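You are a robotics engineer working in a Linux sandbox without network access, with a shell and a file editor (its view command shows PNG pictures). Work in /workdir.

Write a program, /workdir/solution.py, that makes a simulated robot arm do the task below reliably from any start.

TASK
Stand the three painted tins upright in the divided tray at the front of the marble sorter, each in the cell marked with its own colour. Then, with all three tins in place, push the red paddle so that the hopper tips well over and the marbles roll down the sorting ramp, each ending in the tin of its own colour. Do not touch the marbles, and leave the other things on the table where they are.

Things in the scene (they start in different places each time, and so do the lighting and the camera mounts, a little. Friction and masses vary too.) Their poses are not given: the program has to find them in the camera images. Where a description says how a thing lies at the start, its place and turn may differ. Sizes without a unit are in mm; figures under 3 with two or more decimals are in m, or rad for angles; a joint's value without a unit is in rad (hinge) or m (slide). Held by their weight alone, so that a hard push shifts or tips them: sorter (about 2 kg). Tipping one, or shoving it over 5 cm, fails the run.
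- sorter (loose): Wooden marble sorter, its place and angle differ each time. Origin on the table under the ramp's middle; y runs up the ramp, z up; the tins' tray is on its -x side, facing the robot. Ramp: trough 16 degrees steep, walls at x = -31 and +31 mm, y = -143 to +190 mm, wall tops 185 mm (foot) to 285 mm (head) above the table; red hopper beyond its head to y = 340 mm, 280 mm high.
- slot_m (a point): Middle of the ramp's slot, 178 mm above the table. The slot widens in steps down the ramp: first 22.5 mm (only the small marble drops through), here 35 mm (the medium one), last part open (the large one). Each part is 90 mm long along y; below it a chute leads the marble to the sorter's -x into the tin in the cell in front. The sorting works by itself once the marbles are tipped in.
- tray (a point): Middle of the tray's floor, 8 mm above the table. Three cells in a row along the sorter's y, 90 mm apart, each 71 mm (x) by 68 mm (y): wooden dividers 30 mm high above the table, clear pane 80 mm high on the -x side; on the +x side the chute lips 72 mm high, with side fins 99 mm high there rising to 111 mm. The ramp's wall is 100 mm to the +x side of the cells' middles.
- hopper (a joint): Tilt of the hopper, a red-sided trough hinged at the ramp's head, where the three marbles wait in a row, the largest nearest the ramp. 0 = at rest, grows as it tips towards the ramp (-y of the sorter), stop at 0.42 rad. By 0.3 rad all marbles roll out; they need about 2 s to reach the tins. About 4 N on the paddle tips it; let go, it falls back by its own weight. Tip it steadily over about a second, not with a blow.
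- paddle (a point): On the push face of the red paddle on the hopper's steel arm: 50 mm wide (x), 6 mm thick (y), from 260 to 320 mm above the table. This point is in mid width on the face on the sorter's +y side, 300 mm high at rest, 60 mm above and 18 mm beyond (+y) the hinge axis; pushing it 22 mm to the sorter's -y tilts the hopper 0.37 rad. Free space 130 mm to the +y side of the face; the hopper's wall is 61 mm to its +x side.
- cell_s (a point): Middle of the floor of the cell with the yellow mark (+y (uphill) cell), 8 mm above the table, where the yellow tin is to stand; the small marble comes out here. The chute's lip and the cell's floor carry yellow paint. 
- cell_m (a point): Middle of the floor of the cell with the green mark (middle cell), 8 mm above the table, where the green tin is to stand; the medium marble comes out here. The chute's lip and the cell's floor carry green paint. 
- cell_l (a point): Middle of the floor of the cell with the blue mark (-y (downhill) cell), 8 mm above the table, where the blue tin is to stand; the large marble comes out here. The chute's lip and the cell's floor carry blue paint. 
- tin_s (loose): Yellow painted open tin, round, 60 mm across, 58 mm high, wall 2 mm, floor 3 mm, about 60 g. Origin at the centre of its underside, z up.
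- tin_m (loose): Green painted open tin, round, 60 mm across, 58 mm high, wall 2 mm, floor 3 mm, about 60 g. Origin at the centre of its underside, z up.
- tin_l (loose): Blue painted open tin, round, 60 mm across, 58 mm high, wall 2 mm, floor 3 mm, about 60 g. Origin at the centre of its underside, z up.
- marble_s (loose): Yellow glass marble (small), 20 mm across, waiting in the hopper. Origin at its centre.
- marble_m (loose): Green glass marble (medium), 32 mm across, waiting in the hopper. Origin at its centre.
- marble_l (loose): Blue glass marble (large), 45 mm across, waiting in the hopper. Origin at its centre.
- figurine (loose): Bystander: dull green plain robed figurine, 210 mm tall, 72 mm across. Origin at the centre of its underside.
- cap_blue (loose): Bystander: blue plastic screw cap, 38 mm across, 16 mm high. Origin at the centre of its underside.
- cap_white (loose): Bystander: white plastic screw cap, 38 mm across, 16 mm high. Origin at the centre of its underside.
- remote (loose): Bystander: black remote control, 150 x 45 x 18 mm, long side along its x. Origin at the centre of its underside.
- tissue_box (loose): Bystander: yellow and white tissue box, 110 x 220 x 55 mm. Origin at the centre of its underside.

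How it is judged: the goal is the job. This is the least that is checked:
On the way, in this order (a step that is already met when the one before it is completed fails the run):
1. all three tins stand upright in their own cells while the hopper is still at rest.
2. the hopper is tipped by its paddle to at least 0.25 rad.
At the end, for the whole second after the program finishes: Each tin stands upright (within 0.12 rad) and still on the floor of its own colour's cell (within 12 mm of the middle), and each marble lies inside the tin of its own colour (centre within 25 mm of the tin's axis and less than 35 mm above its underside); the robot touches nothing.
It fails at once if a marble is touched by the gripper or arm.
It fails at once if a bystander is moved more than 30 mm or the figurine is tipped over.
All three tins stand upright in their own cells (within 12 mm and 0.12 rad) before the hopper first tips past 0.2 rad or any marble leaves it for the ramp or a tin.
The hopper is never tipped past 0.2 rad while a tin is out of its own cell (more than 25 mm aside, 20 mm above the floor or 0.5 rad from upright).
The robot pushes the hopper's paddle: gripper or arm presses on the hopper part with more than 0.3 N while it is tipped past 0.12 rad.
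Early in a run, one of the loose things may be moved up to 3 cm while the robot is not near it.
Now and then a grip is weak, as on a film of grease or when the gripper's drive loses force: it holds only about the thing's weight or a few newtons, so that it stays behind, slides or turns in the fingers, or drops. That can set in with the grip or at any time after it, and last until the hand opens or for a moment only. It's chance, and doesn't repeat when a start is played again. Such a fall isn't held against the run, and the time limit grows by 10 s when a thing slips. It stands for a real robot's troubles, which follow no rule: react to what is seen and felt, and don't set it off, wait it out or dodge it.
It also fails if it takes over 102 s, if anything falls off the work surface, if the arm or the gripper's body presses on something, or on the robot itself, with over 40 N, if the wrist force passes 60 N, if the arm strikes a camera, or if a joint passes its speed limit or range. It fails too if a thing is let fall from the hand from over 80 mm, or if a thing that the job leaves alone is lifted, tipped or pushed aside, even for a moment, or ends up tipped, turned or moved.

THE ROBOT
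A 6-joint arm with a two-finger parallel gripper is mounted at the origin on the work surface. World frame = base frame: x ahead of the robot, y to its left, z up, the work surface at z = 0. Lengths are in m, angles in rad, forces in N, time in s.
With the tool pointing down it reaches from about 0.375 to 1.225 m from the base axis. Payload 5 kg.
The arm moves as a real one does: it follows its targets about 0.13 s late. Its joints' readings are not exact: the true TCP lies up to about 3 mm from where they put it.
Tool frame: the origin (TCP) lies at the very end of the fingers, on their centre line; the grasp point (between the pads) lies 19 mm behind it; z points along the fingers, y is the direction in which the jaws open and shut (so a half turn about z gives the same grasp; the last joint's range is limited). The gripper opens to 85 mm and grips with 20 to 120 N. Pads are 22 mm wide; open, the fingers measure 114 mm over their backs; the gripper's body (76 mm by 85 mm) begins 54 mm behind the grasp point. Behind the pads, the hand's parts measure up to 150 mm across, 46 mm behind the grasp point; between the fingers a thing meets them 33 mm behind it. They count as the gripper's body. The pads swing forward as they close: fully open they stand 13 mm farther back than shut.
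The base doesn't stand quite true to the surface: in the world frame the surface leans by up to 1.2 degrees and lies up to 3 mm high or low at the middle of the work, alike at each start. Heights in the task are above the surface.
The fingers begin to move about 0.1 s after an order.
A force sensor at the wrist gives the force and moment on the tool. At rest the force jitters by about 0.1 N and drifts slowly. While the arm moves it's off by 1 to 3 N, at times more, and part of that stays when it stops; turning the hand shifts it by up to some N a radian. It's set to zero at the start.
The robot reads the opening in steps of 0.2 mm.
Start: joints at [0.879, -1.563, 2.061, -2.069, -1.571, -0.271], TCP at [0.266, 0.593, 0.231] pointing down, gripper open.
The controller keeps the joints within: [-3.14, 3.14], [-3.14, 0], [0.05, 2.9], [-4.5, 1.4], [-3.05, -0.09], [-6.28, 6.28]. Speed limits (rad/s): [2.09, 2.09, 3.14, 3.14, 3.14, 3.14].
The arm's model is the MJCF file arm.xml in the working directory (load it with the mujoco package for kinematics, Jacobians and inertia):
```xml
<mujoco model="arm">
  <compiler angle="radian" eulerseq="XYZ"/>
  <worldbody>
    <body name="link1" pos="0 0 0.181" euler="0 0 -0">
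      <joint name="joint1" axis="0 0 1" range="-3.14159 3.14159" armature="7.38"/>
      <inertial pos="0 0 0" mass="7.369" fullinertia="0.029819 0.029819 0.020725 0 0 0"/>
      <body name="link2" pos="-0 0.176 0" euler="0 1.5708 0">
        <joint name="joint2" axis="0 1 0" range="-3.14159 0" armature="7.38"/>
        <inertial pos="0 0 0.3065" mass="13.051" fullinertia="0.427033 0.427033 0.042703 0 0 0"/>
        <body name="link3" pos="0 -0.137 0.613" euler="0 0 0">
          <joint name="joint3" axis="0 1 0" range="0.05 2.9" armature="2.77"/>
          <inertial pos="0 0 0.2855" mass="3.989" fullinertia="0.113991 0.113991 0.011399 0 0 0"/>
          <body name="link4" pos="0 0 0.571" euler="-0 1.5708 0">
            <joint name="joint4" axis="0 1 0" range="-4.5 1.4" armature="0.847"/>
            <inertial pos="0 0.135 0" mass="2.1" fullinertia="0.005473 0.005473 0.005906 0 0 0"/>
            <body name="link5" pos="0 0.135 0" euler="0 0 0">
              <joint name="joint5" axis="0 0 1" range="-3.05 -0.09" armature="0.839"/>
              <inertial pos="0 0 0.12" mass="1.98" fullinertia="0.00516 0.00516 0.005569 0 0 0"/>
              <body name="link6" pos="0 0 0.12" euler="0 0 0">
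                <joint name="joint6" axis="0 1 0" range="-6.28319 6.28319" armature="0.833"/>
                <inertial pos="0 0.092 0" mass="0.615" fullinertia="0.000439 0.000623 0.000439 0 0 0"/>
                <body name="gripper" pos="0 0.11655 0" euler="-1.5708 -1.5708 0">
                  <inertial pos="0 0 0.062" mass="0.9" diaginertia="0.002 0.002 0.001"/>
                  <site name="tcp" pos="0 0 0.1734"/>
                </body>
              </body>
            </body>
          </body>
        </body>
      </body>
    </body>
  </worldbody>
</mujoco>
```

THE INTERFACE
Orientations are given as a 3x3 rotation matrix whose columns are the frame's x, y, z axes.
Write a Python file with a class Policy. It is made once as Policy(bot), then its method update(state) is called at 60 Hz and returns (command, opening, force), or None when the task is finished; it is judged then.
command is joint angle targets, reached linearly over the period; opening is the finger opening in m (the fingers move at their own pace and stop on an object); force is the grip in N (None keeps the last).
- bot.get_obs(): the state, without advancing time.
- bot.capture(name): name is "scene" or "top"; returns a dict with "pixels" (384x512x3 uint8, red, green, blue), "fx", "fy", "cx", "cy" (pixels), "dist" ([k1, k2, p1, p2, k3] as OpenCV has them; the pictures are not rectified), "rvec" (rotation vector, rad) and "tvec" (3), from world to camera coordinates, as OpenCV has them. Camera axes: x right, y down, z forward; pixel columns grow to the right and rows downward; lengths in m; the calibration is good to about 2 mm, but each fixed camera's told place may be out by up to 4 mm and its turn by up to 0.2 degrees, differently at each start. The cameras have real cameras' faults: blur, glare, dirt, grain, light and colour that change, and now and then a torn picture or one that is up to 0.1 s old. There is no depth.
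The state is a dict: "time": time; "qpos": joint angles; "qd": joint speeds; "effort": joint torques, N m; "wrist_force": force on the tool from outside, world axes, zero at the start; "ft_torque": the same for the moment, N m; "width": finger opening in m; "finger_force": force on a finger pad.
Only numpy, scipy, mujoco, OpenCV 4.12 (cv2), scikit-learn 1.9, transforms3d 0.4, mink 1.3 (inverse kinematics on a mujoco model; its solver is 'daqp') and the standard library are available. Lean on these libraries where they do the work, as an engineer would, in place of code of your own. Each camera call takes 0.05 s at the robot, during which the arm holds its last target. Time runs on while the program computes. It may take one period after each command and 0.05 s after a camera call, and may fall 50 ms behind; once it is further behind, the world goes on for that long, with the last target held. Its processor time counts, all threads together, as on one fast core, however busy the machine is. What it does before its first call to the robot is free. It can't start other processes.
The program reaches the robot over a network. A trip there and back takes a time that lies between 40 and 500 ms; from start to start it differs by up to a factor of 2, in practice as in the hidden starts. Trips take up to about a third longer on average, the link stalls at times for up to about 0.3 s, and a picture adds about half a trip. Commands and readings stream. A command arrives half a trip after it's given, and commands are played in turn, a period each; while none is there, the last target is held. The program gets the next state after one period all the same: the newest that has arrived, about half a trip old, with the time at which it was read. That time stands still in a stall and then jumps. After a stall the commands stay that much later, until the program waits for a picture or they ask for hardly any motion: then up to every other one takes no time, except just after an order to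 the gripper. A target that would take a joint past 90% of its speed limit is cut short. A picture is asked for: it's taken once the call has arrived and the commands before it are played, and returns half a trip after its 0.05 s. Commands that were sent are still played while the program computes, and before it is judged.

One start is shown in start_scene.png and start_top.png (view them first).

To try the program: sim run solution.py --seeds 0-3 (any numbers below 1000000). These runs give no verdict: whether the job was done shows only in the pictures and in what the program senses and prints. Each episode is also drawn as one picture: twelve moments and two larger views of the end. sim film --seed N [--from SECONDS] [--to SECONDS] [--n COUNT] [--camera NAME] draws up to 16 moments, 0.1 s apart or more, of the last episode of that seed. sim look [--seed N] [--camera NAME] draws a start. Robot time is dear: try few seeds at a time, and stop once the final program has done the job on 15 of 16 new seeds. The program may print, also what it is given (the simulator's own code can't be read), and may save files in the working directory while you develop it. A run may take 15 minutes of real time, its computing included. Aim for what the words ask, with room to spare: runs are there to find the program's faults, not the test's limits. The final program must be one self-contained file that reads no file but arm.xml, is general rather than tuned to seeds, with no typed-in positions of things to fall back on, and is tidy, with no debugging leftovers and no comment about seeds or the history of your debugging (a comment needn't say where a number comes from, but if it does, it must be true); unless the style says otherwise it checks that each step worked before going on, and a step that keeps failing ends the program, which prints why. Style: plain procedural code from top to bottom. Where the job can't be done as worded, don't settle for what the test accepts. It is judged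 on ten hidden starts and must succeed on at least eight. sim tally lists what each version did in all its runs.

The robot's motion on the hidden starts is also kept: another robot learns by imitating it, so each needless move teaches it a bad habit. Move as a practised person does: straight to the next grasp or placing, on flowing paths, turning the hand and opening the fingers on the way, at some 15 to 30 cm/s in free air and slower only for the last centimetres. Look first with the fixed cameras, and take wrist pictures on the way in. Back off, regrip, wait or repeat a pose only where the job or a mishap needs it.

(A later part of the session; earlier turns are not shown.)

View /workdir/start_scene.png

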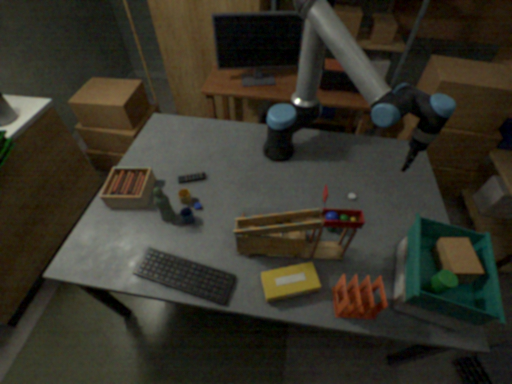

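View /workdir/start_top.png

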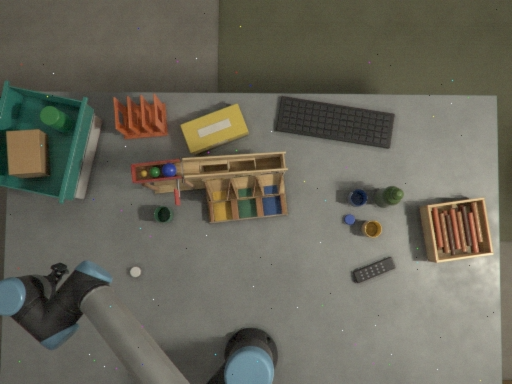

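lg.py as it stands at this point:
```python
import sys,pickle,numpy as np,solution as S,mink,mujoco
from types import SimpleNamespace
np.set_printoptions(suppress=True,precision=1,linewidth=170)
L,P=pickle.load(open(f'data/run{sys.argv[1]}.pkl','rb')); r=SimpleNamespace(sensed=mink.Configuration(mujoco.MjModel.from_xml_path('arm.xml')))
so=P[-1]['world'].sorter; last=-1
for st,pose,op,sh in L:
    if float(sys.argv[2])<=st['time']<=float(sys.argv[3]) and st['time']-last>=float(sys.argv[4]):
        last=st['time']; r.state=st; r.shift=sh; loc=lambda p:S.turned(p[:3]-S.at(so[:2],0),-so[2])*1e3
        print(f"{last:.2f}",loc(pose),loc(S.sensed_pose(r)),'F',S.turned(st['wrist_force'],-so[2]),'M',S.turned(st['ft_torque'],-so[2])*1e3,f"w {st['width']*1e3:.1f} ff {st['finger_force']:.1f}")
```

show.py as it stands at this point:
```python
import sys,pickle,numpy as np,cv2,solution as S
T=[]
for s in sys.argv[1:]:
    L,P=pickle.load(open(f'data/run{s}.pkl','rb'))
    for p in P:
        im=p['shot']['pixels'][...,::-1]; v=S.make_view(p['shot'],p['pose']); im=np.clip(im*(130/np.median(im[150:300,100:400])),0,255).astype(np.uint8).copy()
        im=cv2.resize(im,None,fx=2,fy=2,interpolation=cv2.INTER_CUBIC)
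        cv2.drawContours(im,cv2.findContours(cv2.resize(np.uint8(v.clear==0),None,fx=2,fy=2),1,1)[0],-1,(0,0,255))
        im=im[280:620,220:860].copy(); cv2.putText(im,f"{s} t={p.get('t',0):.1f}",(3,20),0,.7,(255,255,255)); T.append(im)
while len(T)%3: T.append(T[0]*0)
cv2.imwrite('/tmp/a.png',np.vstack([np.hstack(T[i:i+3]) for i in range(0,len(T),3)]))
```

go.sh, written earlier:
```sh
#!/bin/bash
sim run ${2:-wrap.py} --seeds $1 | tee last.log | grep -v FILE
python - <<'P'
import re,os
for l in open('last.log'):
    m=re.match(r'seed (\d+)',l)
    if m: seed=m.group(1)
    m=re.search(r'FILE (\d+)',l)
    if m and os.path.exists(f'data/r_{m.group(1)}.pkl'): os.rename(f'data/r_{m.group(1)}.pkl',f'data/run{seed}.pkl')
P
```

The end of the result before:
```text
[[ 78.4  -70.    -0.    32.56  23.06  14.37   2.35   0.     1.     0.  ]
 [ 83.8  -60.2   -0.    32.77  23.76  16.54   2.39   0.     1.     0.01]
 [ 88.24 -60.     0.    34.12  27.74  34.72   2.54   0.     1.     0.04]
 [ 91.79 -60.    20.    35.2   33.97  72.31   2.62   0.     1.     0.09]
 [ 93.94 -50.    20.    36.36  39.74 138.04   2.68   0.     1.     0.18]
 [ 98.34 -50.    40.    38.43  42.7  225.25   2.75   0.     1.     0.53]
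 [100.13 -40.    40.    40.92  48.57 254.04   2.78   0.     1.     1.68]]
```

```bash
cd /workdir; ./go.sh 5 | cut -c1-150; ./go.sh 154 | cut -c1-150; python lg.py 5 1.8 4.2 .12 | cut -c1-75; python show.py 154; awk 'length>100{print FILENAME": "FNR}' solution.py
```

View /tmp/a.png

```bash
cd /workdir; sed -n 1,105p solution.py; sed -n '/^# -* planning/,/^# -* the tins/p' solution.py
```

```text
seed 5: ran (34.88 s, 0.12 s of it while the program computed)
  peaks (forces smoothed over 0.04 s; joint_speed as a share of its limit): {'wrist_N': 7.12, 'joint_speed': 0.38}
  printed:
    t=0.2 cap None dS None {'blue': [0.351, -0.255], 'green': [0.406, 0.339], 'yellow': [0.576, -0.357]} in 
    t=2.5 cap [-1.   0.6] dS [ 0. -0.  0.] {'blue': [0.0, 0.0], 'green': [0.0, 0.1], 'yellow': [-0.0, 0.0]} in 
      3.5 reach_for ['green'] -> True w 84.9 ff 0.0 ang [-0.07, 0.14]
    t=4.0 cap [-0.7  0.1] dS [ 0.  -0.  -0.3] {'blue': [-0.0, 0.0], 'yellow': [-0.0, 0.0]} in 
      4.0 grip ['green'] -> -0.0032777406448578498 w 59.3 ff 20.9 ang [-0.07, 0.14]
      4.1 carry [] -> None w 58.3 ff 8.1 ang [-0.07, 0.14]
    The green tin slipped.
    t=6.1 cap [-0.8  0.2] dS [0.  0.  0.1] {'blue': [-0.0, -0.0], 'yellow': [0.0, -0.0], 'green': [0.425, 0.327]} in 
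      7.6 reach_for ['green'] -> True w 84.9 ff 0.0 ang [-0.07, 0.14]
    t=8.1 cap [-1.   0.4] dS [-0.  -0.  -0.1] {'blue': [0.0, 0.0], 'yellow': [-0.0, 0.0]} in 
      8.1 grip ['green'] -> -0.00303259362461545 w 58.1 ff 22.6 ang [-0.07, 0.14]
      11.4 carry [] -> 0.0 w 58.1 ff 22.4 ang [-0.07, 0.14]
    t=11.8 cap [-1.4  1.6] dS [0.  0.1 0. ] {'blue': [-0.0, -0.0], 'yellow': [0.0, 0.0]} in 
      14.4 reach_for ['blue'] -> True w 84.9 ff 0.0 ang [-0.07, 0.14]
    t=14.9 cap [-1.8  2.4] dS [0.  0.1 0.1] {'yellow': [0.0, -0.0]} in g
      14.9 grip ['blue'] -> -0.0025748280512254158 w 60.2 ff 20.5 ang [-0.07, 0.14]
      18.0 carry [] -> 0.0 w 60.0 ff 21.8 ang [-0.07, 0.14]
    t=18.4 cap [-1.4  1.9] dS [ 0. -0.  0.] {'yellow': [-0.0, 0.0]} in g
      21.1 reach_for ['yellow'] -> True w 84.9 ff 0.0 ang [-0.59, 0.14]
    t=21.6 cap [-2.8  2.4] dS [-0.1  0.  -0.4] {} in gb
      21.6 grip ['yellow'] -> -0.00287061094340928 w 60.0 ff 21.4 ang [-0.59, 0.14]
      25.9 carry [] -> 0.0 w 59.9 ff 21.8 ang [-0.07, 0.14]
    t=26.2 cap [-1.9  1.1] dS [-0.1  0.  -0. ] {} in gb
    t=28.3 cap [-1.3  0.2] dS [-0.  -0.  -0.3] {} in ygb
      31.6 push_paddle [] -> True w -0.0 ff 0.7 ang [-0.07, 0.14]
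    t=33.5 cap [-0.7  0.6] dS [-0.1 -0.  -0.5] {} in ygb
    Done: the hopper has been tipped and is empty.
seed 5 drawn, picture: /workdir/pics/film_54_5.png
1 run
seed 154: ran (32.27 s, 0.3 s of it while the program computed)
  peaks (forces smoothed over 0.04 s; joint_speed as a share of its limit): {'wrist_N': 5.67, 'joint_speed': 0.45}
  printed:
    t=0.1 cap None dS None {'green': [0.48, -0.33], 'blue': [0.486, 0.256], 'yellow': [0.612, -0.255]} in 
    t=2.8 cap [-6.7  2.7] dS [-0.   0.1  0.2] {'green': [0.0, 0.0], 'blue': [0.1, -0.0], 'yellow': [-0.1, 0.0]} in 
      3.7 reach_for ['blue'] -> True w 84.9 ff 0.0 ang [-0.35, 0.33]
    t=4.2 cap [-6.3  2.5] dS [-0.   0.1 -0. ] {'green': [-0.1, -0.1], 'yellow': [0.0, -0.0]} in 
      4.2 grip ['blue'] -> -0.007360877324078498 w 59.5 ff 21.1 ang [-0.35, 0.33]
      7.9 carry [] -> 0.0 w 59.5 ff 21.7 ang [-0.09, 0.33]
    t=8.3 cap [-5.   3.7] dS [ 0.  -0.  -0.1] {'green': [0.1, 0.1], 'yellow': [-0.0, 0.1]} in 
      10.8 reach_for ['yellow'] -> True w 84.9 ff 0.0 ang [-0.09, 0.14]
    t=11.5 cap [-5.1  4.5] dS [-0.   0.1 -0. ] {'green': [0.0, 0.2]} in b
      11.5 grip ['yellow'] -> -0.0031918841845910676 w 59.9 ff 21.3 ang [-0.09, 0.14]
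      15.7 carry [] -> 0.0 w 59.9 ff 21.8 ang [-0.09, 0.14]
    t=16.0 cap [-6.3  2.6] dS [ 0.  0. -0.] {'green': [0.0, -0.2]} in b
      19.2 reach_for ['green'] -> True w 84.9 ff 0.0 ang [-0.09, 0.14]
    t=19.6 cap [-4.3  4.3] dS [ 0.  -0.  -0.1] {} in yb
      19.6 grip ['green'] -> -0.0032286234917175533 w 59.9 ff 20.7 ang [-0.09, 0.14]
      23.2 carry [] -> 0.0 w 59.9 ff 21.7 ang [-0.09, 0.14]
    t=23.5 cap [-5.7  3.2] dS [ 0. -0. -0.] {} in yb
    t=25.8 cap [-5.9  1.7] dS [0.  0.1 0.1] {} in ygb
      29.0 push_paddle [] -> True w -0.0 ff 0.7 ang [-0.09, 0.14]
    t=30.9 cap [-5.4  2. ] dS [-0.2 -0.1 -0.8] {} in ygb
    Done: the hopper has been tipped and is empty.
seed 154 drawn, picture: /workdir/pics/film_55_154.png
1 run
1.80 [-258.1  299.5   79.7] [-274.   336.8  105.4] F [ 0.7 -1.6 -0.6] M [-3
1.93 [-254.1  290.3   73.4] [-264.8  315.3   90.5] F [ 1.1 -0.2 -0.6] M [-8
2.07 [-253.2  288.3   72. ] [-258.1  299.4   79.5] F [ 2.5 -0.6  0.9] M [-8
2.19 [-253.2  288.3   72. ] [-254.6  291.2   73.9] F [ 1.  -0.7 -0.4] M [-5
2.48 [-253.6  288.9   72. ] [-254.3  288.9   72. ] F [ 1.  -0.4  0.2] M [ 2
2.61 [-244.6  288.8   71.8] [-254.3  288.9   72. ] F [ 0.6 -0.3  0.2] M [ 1
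2.75 [-222.8  288.7   70.6] [-252.4  288.9   72. ] F [-0.2 -0.4 -0.1] M [ 1
2.88 [-202.6  288.5   66.3] [-241.7  288.8   71.6] F [-0.2 -0.8 -0.3] M [  
3.02 [-197.5  288.5   57.8] [-220.6  288.8   70.1] F [ 2.1 -0.6  0.8] M [ 1
3.15 [-196.   288.5   47.2] [-203.3  288.7   65.4] F [ 1.9 -1.5  0.6] M [ -
3.28 [-194.6  288.5   36.7] [-197.8  288.6   56.7] F [ 0.5 -0.5  1.3] M [-1
3.42 [-193.3  288.5   27.7] [-195.9  288.5   46.3] F [-0.4 -0.6 -0.2] M [ 2
3.55 [-193.2  288.5   27. ] [-194.4  288.5   35.8] F [ 1.3 -1.3 -0.1] M [ -
3.68 [-193.2  288.5   27. ] [-193.5  288.4   28.6] F [ 1.2 -0.  -0.6] M [  
4.03 [-193.   288.1   27.4] [-192.8  288.2   27.2] F [ 0.4 -1.3  4.4] M [-1
4.15 [-193.2  288.1   33.2] [-192.9  288.2   27.1] F [ 1.  -0.9  0.2] M [ 3
solution.py: 732
solution.py: 733
```

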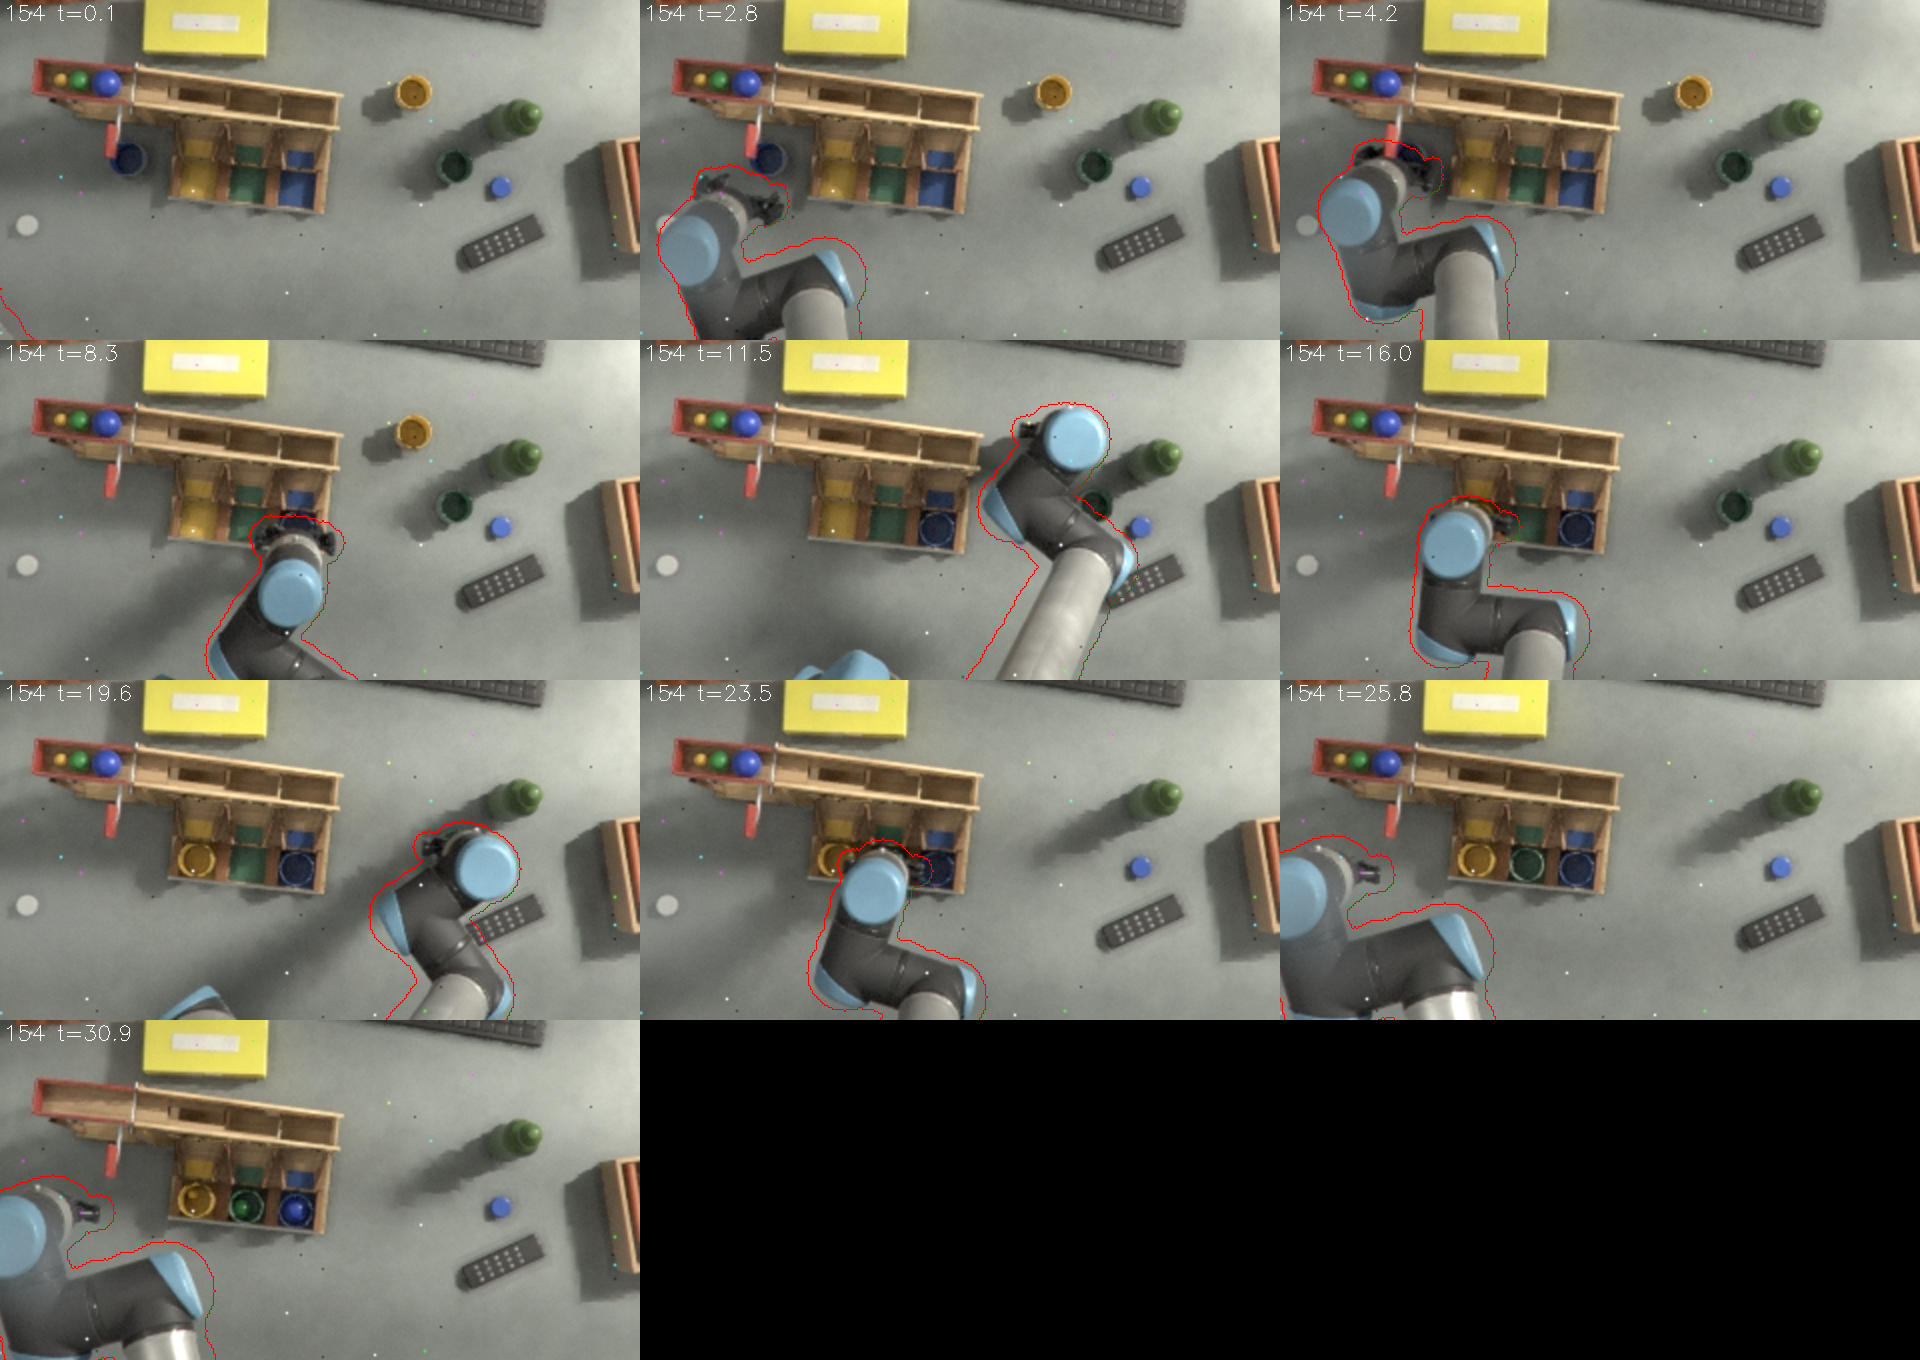

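```text
"""Stand three tins in the marble sorter's tray, then tip its hopper by the paddle.

All places are in the table frame (z = 0 on the surface) as the top camera sees it; the arm is
registered to that frame by the blue cap on its wrist. A hand pose is (x, y, z, yaw, lean, roll):
at yaw 0 the jaws shut along y, and lean tips the wrist back towards -x.
"""
from itertools import product
from types import SimpleNamespace

import cv2
import mink
import mujoco
import numpy as np
from scipy.interpolate import BSpline
from scipy.ndimage import maximum_filter
from scipy.optimize import least_squares
from scipy.spatial import cKDTree
from scipy.spatial.transform import Rotation

cv2.setNumThreads(1)

# ---------------------------------------------------------------- dimensions

DT = 1 / 60
UP = np.array([0.0, 0.0, 1.0])

# The table in the robot's base frame, measured by touching it.
TABLE_TURN = Rotation.from_rotvec([-0.01456, 0.01432, 0]).as_matrix()
TABLE_ORIGIN = np.array([0, 0, 0.0052])

TIN_RADIUS, TIN_HEIGHT = 0.030, 0.058
HUES = {"yellow": (66, 50), "green": (172, 55), "blue": (-105, 50),     # hue and spread, degrees
        "figurine": (120, 33), "wood": (55, 50), "red": (10, 50)}
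CELLS = {"yellow": (-0.133, 0.09), "green": (-0.133, 0.0), "blue": (-0.133, -0.09)}
FLOOR, DIVIDER = 0.008, 0.030
PADDLE = np.array([-0.089, 0.207, 0.305])   # where the finger meets the push face
BESIDE_PADDLE = (-0.07, 0.045, 0.0)         # from there; leaves the tray in the camera's sight
PUSH_SPEED = 0.025
WRIST_LEVER = 0.27                          # from the fingertips to the force sensor
PADDLE_STROKE = 0.028                       # from first touch; the hopper meets its stop at 0.032

# Parts of the sorter: x range, y range, bottom, top at the -y end, top at the +y end.
RAMP = ((-0.034, 0.034), (-0.150, 0.190), 0.0, 0.185, 0.287)
HOPPER = ((-0.032, 0.032), (0.190, 0.340), 0.225, 0.285, 0.285)
PADDLE_PLATE = ((-0.115, -0.062), (0.198, 0.208), 0.258, 0.320, 0.320)
PADDLE_ARM = ((-0.090, -0.030), (0.190, 0.202), 0.235, 0.275, 0.275)
STAND = ((-0.055, 0.055), (0.140, 0.340), 0.0, 0.010, 0.010)
LEGS = ((-0.040, 0.040), (0.140, 0.320), 0.0, 0.230, 0.230)
CHUTES = ((-0.097, -0.034), (-0.143, 0.140), 0.0, 0.105, 0.105)
PANE = ((-0.173, -0.169), (-0.143, 0.140), 0.0, 0.080, 0.080)
TRAY = ((-0.169, -0.097), (-0.143, 0.140), 0.0, DIVIDER, DIVIDER)
TALL_PARTS = (RAMP, HOPPER, PADDLE_PLATE, PADDLE_ARM, LEGS)
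LOW_PARTS = (STAND, CHUTES, PANE, TRAY)

# Colour edges of the sorter: middle and half length (mm), the direction in which the colour mix
# falls off, and that mix of red, green and blue.
R_G, R_B, G_B, RED = (1, -1, 0), (1, 0, -1), (0, 1, -1), (1, -2, 1)
SORTER_EDGES = (
    ((-132, 121.2, 19), (25, 0, 0), (0, 1, 0), G_B),        # yellow cell
    ((-132, -32.4, 19), (25, 0, 0), (0, 1, 0), R_G),        # green cell
    ((-132, 32.7, 19), (25, 0, 0), (0, -1, 0), R_G),
    ((-162.6, 0, 20), (0, 25, 0), (1, 0, 0), R_G),
    ((-80, -23.9, 75), (9, 0, 0), (0, 1, 0), R_G),          # green lip
    ((-80, 23.6, 75), (9, 0, 0), (0, -1, 0), R_G),
    ((-65.6, 0, 77), (0, 18, 0), (-1, 0, 0), R_G),
    ((-132, -121.6, 19), (25, 0, 0), (0, 1, 0), R_B),       # blue cell
    ((-132, -57.3, 19), (25, 0, 0), (0, -1, 0), R_B),
    ((-163, -90, 20), (0, 25, 0), (1, 0, 0), R_B),
    ((-80, -113.8, 75), (9, 0, 0), (0, 1, 0), R_B),         # blue lip
    ((-80, -66.9, 75), (9, 0, 0), (0, -1, 0), R_B),
    ((-65.4, -90, 77), (0, 18, 0), (-1, 0, 0), R_B),
    ((-23.5, -100, 198), (0, 30, 9), (1, 0, 0), (1, 1, 1)),  # ramp wall
    ((-24.1, 100, 258), (0, 30, 9), (1, 0, 0), (1, 1, 1)),
    ((30.4, 260, 280), (0, 50, 0), (1, 0, 0), RED),         # hopper
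    ((-27.2, 270, 240), (0, 40, 0), (-1, 0, 0), RED),
    ((0, 337.7, 280), (20, 0, 0), (0, 1, 0), RED),
    ((-88, 205.9, 320), (18, 0, 0), (0, 1, 0), RED),        # paddle
)

# Rings of the wrist's blue cap: distance behind the TCP, radius, slant.
CAP_RINGS = ((0.332, 0.0432, 0.0), (0.3208, 0.047, -0.0192))

GRIP_HEIGHT = 0.027                 # TCP above the underside of a gripped tin
GRIP_DEPTH = 0.022                  # middle of the pads' hold, behind the TCP
SQUEEZE = 0.052                     # wide enough that the fingers cannot enter a tin they lose
GRIP_FORCE = 20                     # light, so that a caught tin slides in the fingers
LEANS = (0.14, 0.24, 0.33, 0.42)
OPEN, RELEASE = 0.085, 0.070        # RELEASE keeps the fingers off the neighbouring tins
SPEED, ACCELERATION = 0.28, 0.7
TURN_RADIUS = 0.2                   # metres of path that count as one radian of turn
MARGIN = 0.022                      # room wanted around the robot
DETOURS = ((0, 0), (0, 0.05), (0.06, 0), (-0.06, 0), (0, 0.11), (0.12, 0.03), (-0.12, 0.03),
           (0, 0.18), (0.2, 0.03), (-0.2, 0.03))    # sideways and up from the straight line
TRIES = 4

# The patch of table that is searched, as a grid of (x, y).
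STEP = 0.004
GRID = np.stack(np.meshgrid(np.arange(0.16, 0.85, STEP), np.arange(-0.66, 0.60, STEP),
                            indexing="ij"), -1)
OPPONENT = np.array([[1 / 3, 1 / 3, 1 / 3], [1, -1, 0], [0.5, 0.5, -1]], np.float32)


class Failure(Exception):
    """The job cannot go on; the message says why."""

# ---------------------------------------------------------------- planning

def obstacles(world, without=None):
    """Search tree over points on everything that the robot has to keep clear of."""
    points = [on_sorter(world.sorter, np.concatenate([block(p) for p in TALL_PARTS + LOW_PARTS])),
              world.clutter]
    if world.figurine is not None:
        points.append(cylinder(world.figurine, 0.038, 0.21))
    points += [cylinder(xy, TIN_RADIUS, TIN_HEIGHT + FLOOR * (name in world.placed))
               for name, xy in world.tins.items() if name != without]
    return cKDTree(np.concatenate(points), balanced_tree=False)


def crowding(tree, poses, opening, with_tin=False):
    """Per pose: 0 with the margin free all round, 1 when touching, more when overlapping."""
    centres, radii = robot_spheres(poses, opening, with_tin)
    room = (tree.query(centres, distance_upper_bound=0.055 + MARGIN)[0] - radii).min(1)
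    folded = np.maximum(wrist_joints(poses)[4] - 2.78, 0) / 0.08
    return np.maximum(1 - room / MARGIN, 0) ** 2 + folded ** 2


def curve(corners, count):
    """Poses on a smooth curve from the first corner to the last that rounds off the others."""
    knots = np.r_[0, 0, np.linspace(0, 1, len(corners) - 1), 1, 1]
    return BSpline(knots, np.array(corners), 2)(np.linspace(0, 1, count))


def route(tree, leave, arrive, opening, with_tin=False):
    """Poses along a short, roomy path from the corners `leave` to the corners `arrive`."""
    a, b = leave[-1], arrive[0]
    aside = np.cross(b[:3] - a[:3], UP)
    aside /= max(np.linalg.norm(aside), 1e-6)
    best = None
    for share, (side, up) in product((0.5, 0.15, 0.85), DETOURS):
        corners = [*leave, moved(a + share * (b - a), side * aside + up * UP), *arrive]
        poses = curve(corners, 48)
        steps = np.linalg.norm(np.diff(poses[:, :3], axis=0), axis=1)
        cost = steps.sum() + 0.03 * (share != 0.5)
        if best is not None and cost > best[0]:
            continue
        aloft = np.linalg.norm(poses[1:, None, :2] - poses[[0, -1], :2], axis=2).min(1) > 0.01
        cost += 20 * (steps * aloft) @ crowding(tree, poses[1:], opening, with_tin)
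        if best is None or cost < best[0]:
            best = cost, corners
    return curve(best[1], 300)


def holding(xy, underside, yaw, lean):
    """The hand pose that holds an upright tin at xy with its underside at the given height."""
    ahead = GRIP_DEPTH * np.sin(lean) * np.array([np.cos(yaw), np.sin(yaw)])
    return np.r_[xy + ahead, underside + GRIP_HEIGHT, yaw, lean, 0]


def way_down(world, grasp):
    """The last corners of a path to a grasp: along the fingers, or plumb into the tray."""
    back = UP if in_tray(world, grasp[:2]) else -hand_axes(grasp)[:, 2]
    return [moved(grasp, 0.11 * back), moved(grasp, 0.04 * back), grasp]


def way_up(world, grasp):
    """The first corners of a path with a tin in the hand."""
    if in_tray(world, grasp[:2]):
        return way_into_cell(grasp)[::-1]
    return [grasp, moved(grasp, 0.015 * UP), moved(grasp, -0.07 * hand_axes(grasp)[:, 2])]


def way_into_cell(seat):
    return [moved(seat, 0.13 * UP), moved(seat, 0.075 * UP), seat]


def way_out(world, pose):
    """The first corners of a path with the hand empty, which may be down around a tin."""
    return [pose] if pose[2] > 0.12 else way_down(world, pose)[::-1]


def in_tray(world, xy):
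    x, y, _ = turned(at(xy - world.sorter[:2], 0), -world.sorter[2])
    return TRAY[0][0] < x < TRAY[0][1] and TRAY[1][0] < y < TRAY[1][1]


def cell_middle(world, name):
    return on_sorter(world.sorter, at(CELLS[name], 0))[:2]


def choose_grasp(world, name, pose):
    """The grasp on a tin that has room, at the tin and at its cell, for the least turning. At the
    cell the hand will lean away from the ramp, to clear the chutes' fins."""
    tree, xy, cell_yaw = obstacles(world, name), world.tins[name], world.sorter[2]
    if in_tray(world, xy):
        return holding(xy, FLOOR + 0.008, cell_yaw, LEANS[0])
    seats = np.array([holding(cell_middle(world, name), FLOOR, cell_yaw, lean) for lean in LEANS])
    folded = np.maximum(wrist_joints(seats)[4] - 2.80, 0) / 0.06
    grasps = np.array([holding(xy, 0, cell_yaw + turn, lean)
                       for lean in LEANS for turn in np.radians(np.arange(-180, 181, 15))])
    above = np.c_[grasps[:, :3] - 0.05 * hand_axes(grasps)[:, :, 2], grasps[:, 3:]]
    costs = (0.2 * np.abs(grasps[:, 3] - cell_yaw) + 0.04 * np.abs(grasps[:, 3] - pose[3])
             + 0.8 * grasps[:, 4] + np.interp(grasps[:, 4], LEANS, folded ** 2)
             + 2 * np.maximum(crowding(tree, grasps, OPEN), crowding(tree, above, OPEN)))
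    return grasps[costs.argmin()]


# ---------------------------------------------------------------- moving and sensing

def make_robot(bot):
    model = mujoco.MjModel.from_xml_path("arm.xml")
    robot = SimpleNamespace(bot=bot, arm=mink.Configuration(model), opening=OPEN,
                            task=mink.FrameTask("tcp", "site", 1.0, 1.0),
                            shift=np.zeros(3), sightings=[])
    robot.limits = [mink.ConfigurationLimit(model)]
    robot.sensed = mink.Configuration(model)
    robot.state = bot.get_obs()
    robot.arm.update(np.array(robot.state["qpos"]))
    robot.pose = sensed_pose(robot)
    return robot


def sensed_pose(robot):
    """The hand pose according to the newest joint readings."""
    robot.sensed.update(np.array(robot.state["qpos"]))
    tcp = robot.sensed.get_transform_frame_to_world("tcp", "site").as_matrix()
    axes = TABLE_TURN.T @ tcp[:3, :3] * [1, -1, -1]
    return np.r_[TABLE_TURN.T @ (tcp[:3, 3] - TABLE_ORIGIN) + robot.shift,
                 Rotation.from_matrix(axes).as_euler("ZYX") * [1, -1, 1]]


def aim(robot, pose):
    """Set the joint targets for a hand pose near the present one."""
    robot.pose = pose
    robot.task.set_target(mink.SE3.from_rotation_and_translation(
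        mink.SO3.from_matrix(TABLE_TURN @ hand_axes(pose)),
        TABLE_TURN @ (pose[:3] - robot.shift) + TABLE_ORIGIN))
    for _ in range(2):
        speeds = mink.solve_ik(robot.arm, [robot.task], DT, "daqp", 1e-8, limits=robot.limits)
        robot.arm.integrate_inplace(speeds, DT)


def timed(poses, slow_length=0.0, slow_speed=SPEED):
    """One pose per period along a path, from rest to rest, slowed over its last stretch."""
    steps = np.diff(poses * np.r_[1, 1, 1, [TURN_RADIUS] * 3], axis=0)
    lengths = np.linalg.norm(steps, axis=1).clip(1e-7)
    covered = np.r_[0, lengths.cumsum()]
    bends = np.linalg.norm(np.diff(steps / lengths[:, None], axis=0), axis=1) / lengths[1:]
    limit = np.where(covered[-1] - covered < slow_length, slow_speed, SPEED) ** 2
    limit = np.minimum(limit, np.r_[0, 1.5 * ACCELERATION / bends.clip(1e-6), 0])
    gain = 2 * ACCELERATION * covered
    limit = np.minimum.accumulate(limit - gain) + gain
    limit = np.minimum.accumulate((limit + gain)[::-1])[::-1] - gain
    speeds = np.sqrt(limit.clip(1e-8))
    times = np.r_[0, (2 * lengths / (speeds[1:] + speeds[:-1])).cumsum()]
    ticks = np.arange(DT, times[-1] + DT, DT)
    return np.transpose([np.interp(ticks, times, column) for column in poses.T])


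def follow(robot, poses, stop=None, opening=None):
    """Play poses, setting the fingers to `opening` once they are up in the free. Returns False
    if stop() cut the move short."""
    for pose in poses:
        if stop is not None and stop():
            return False
        if opening is not None and pose[2] > 0.095:
            robot.opening = opening
        aim(robot, pose)
        yield
    return True


def steady(start, end, speed):
    """One pose per period along a straight line, at a slow and even speed."""
    return np.linspace(start, end, int(np.linalg.norm((end - start)[:3]) / speed / DT) + 2)[1:]


def give_way(robot):
    """Take the target back to where the hand was stopped."""
    yield from follow(robot, np.linspace(robot.pose, sensed_pose(robot), 4)[1:])


def hold(robot, seconds, stop=None):
    return (yield from follow(robot, [robot.pose] * round(seconds / DT), stop))


def force(robot):
    return TABLE_TURN.T @ robot.state["wrist_force"]


def has_tin(robot):
    return abs(robot.state["width"] - 2 * TIN_RADIUS) < 0.0035


def grip_is_weak(robot):
    return robot.state["finger_force"] < GRIP_FORCE / 2


def register(robot, xy):
    """Line the arm up with the camera near xy. The sightings of the wrist's cap are fitted with a
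    shift, plus the slight turn and scale that the camera's errors allow."""
    if not robot.sightings:
        return
    places, shifts = (np.array(column) for column in zip(*robot.sightings))
    rows = [row for x, y in places - xy for row in ((1, 0, x, -y), (0, 1, y, x))]
    prior = [(0, 0, 0.25, 0), (0, 0, 0, 0.25)]
    shift = np.linalg.lstsq(rows + prior, np.r_[shifts.ravel(), 0, 0])[0][:2]
    robot.pose = moved(robot.pose, at(shift, 0) - robot.shift)
    robot.shift = at(shift, 0)


def look(robot, world, settle):
    """Take a top picture and update the world from it; if the arm is given time to settle first,
    its registration as well."""
    yield from hold(robot, settle)
    world.view = make_view(robot.bot.capture("top"), robot.pose)
    offset = fit_wrist_cap(world.view, robot.pose) if settle else None
    if offset is not None:
        robot.sightings.append((robot.pose[:2], robot.shift[:2] + offset))
        register(robot, robot.pose[:2])
    survey(world)
    robot.state = robot.bot.get_obs()


# ---------------------------------------------------------------- the tins
```

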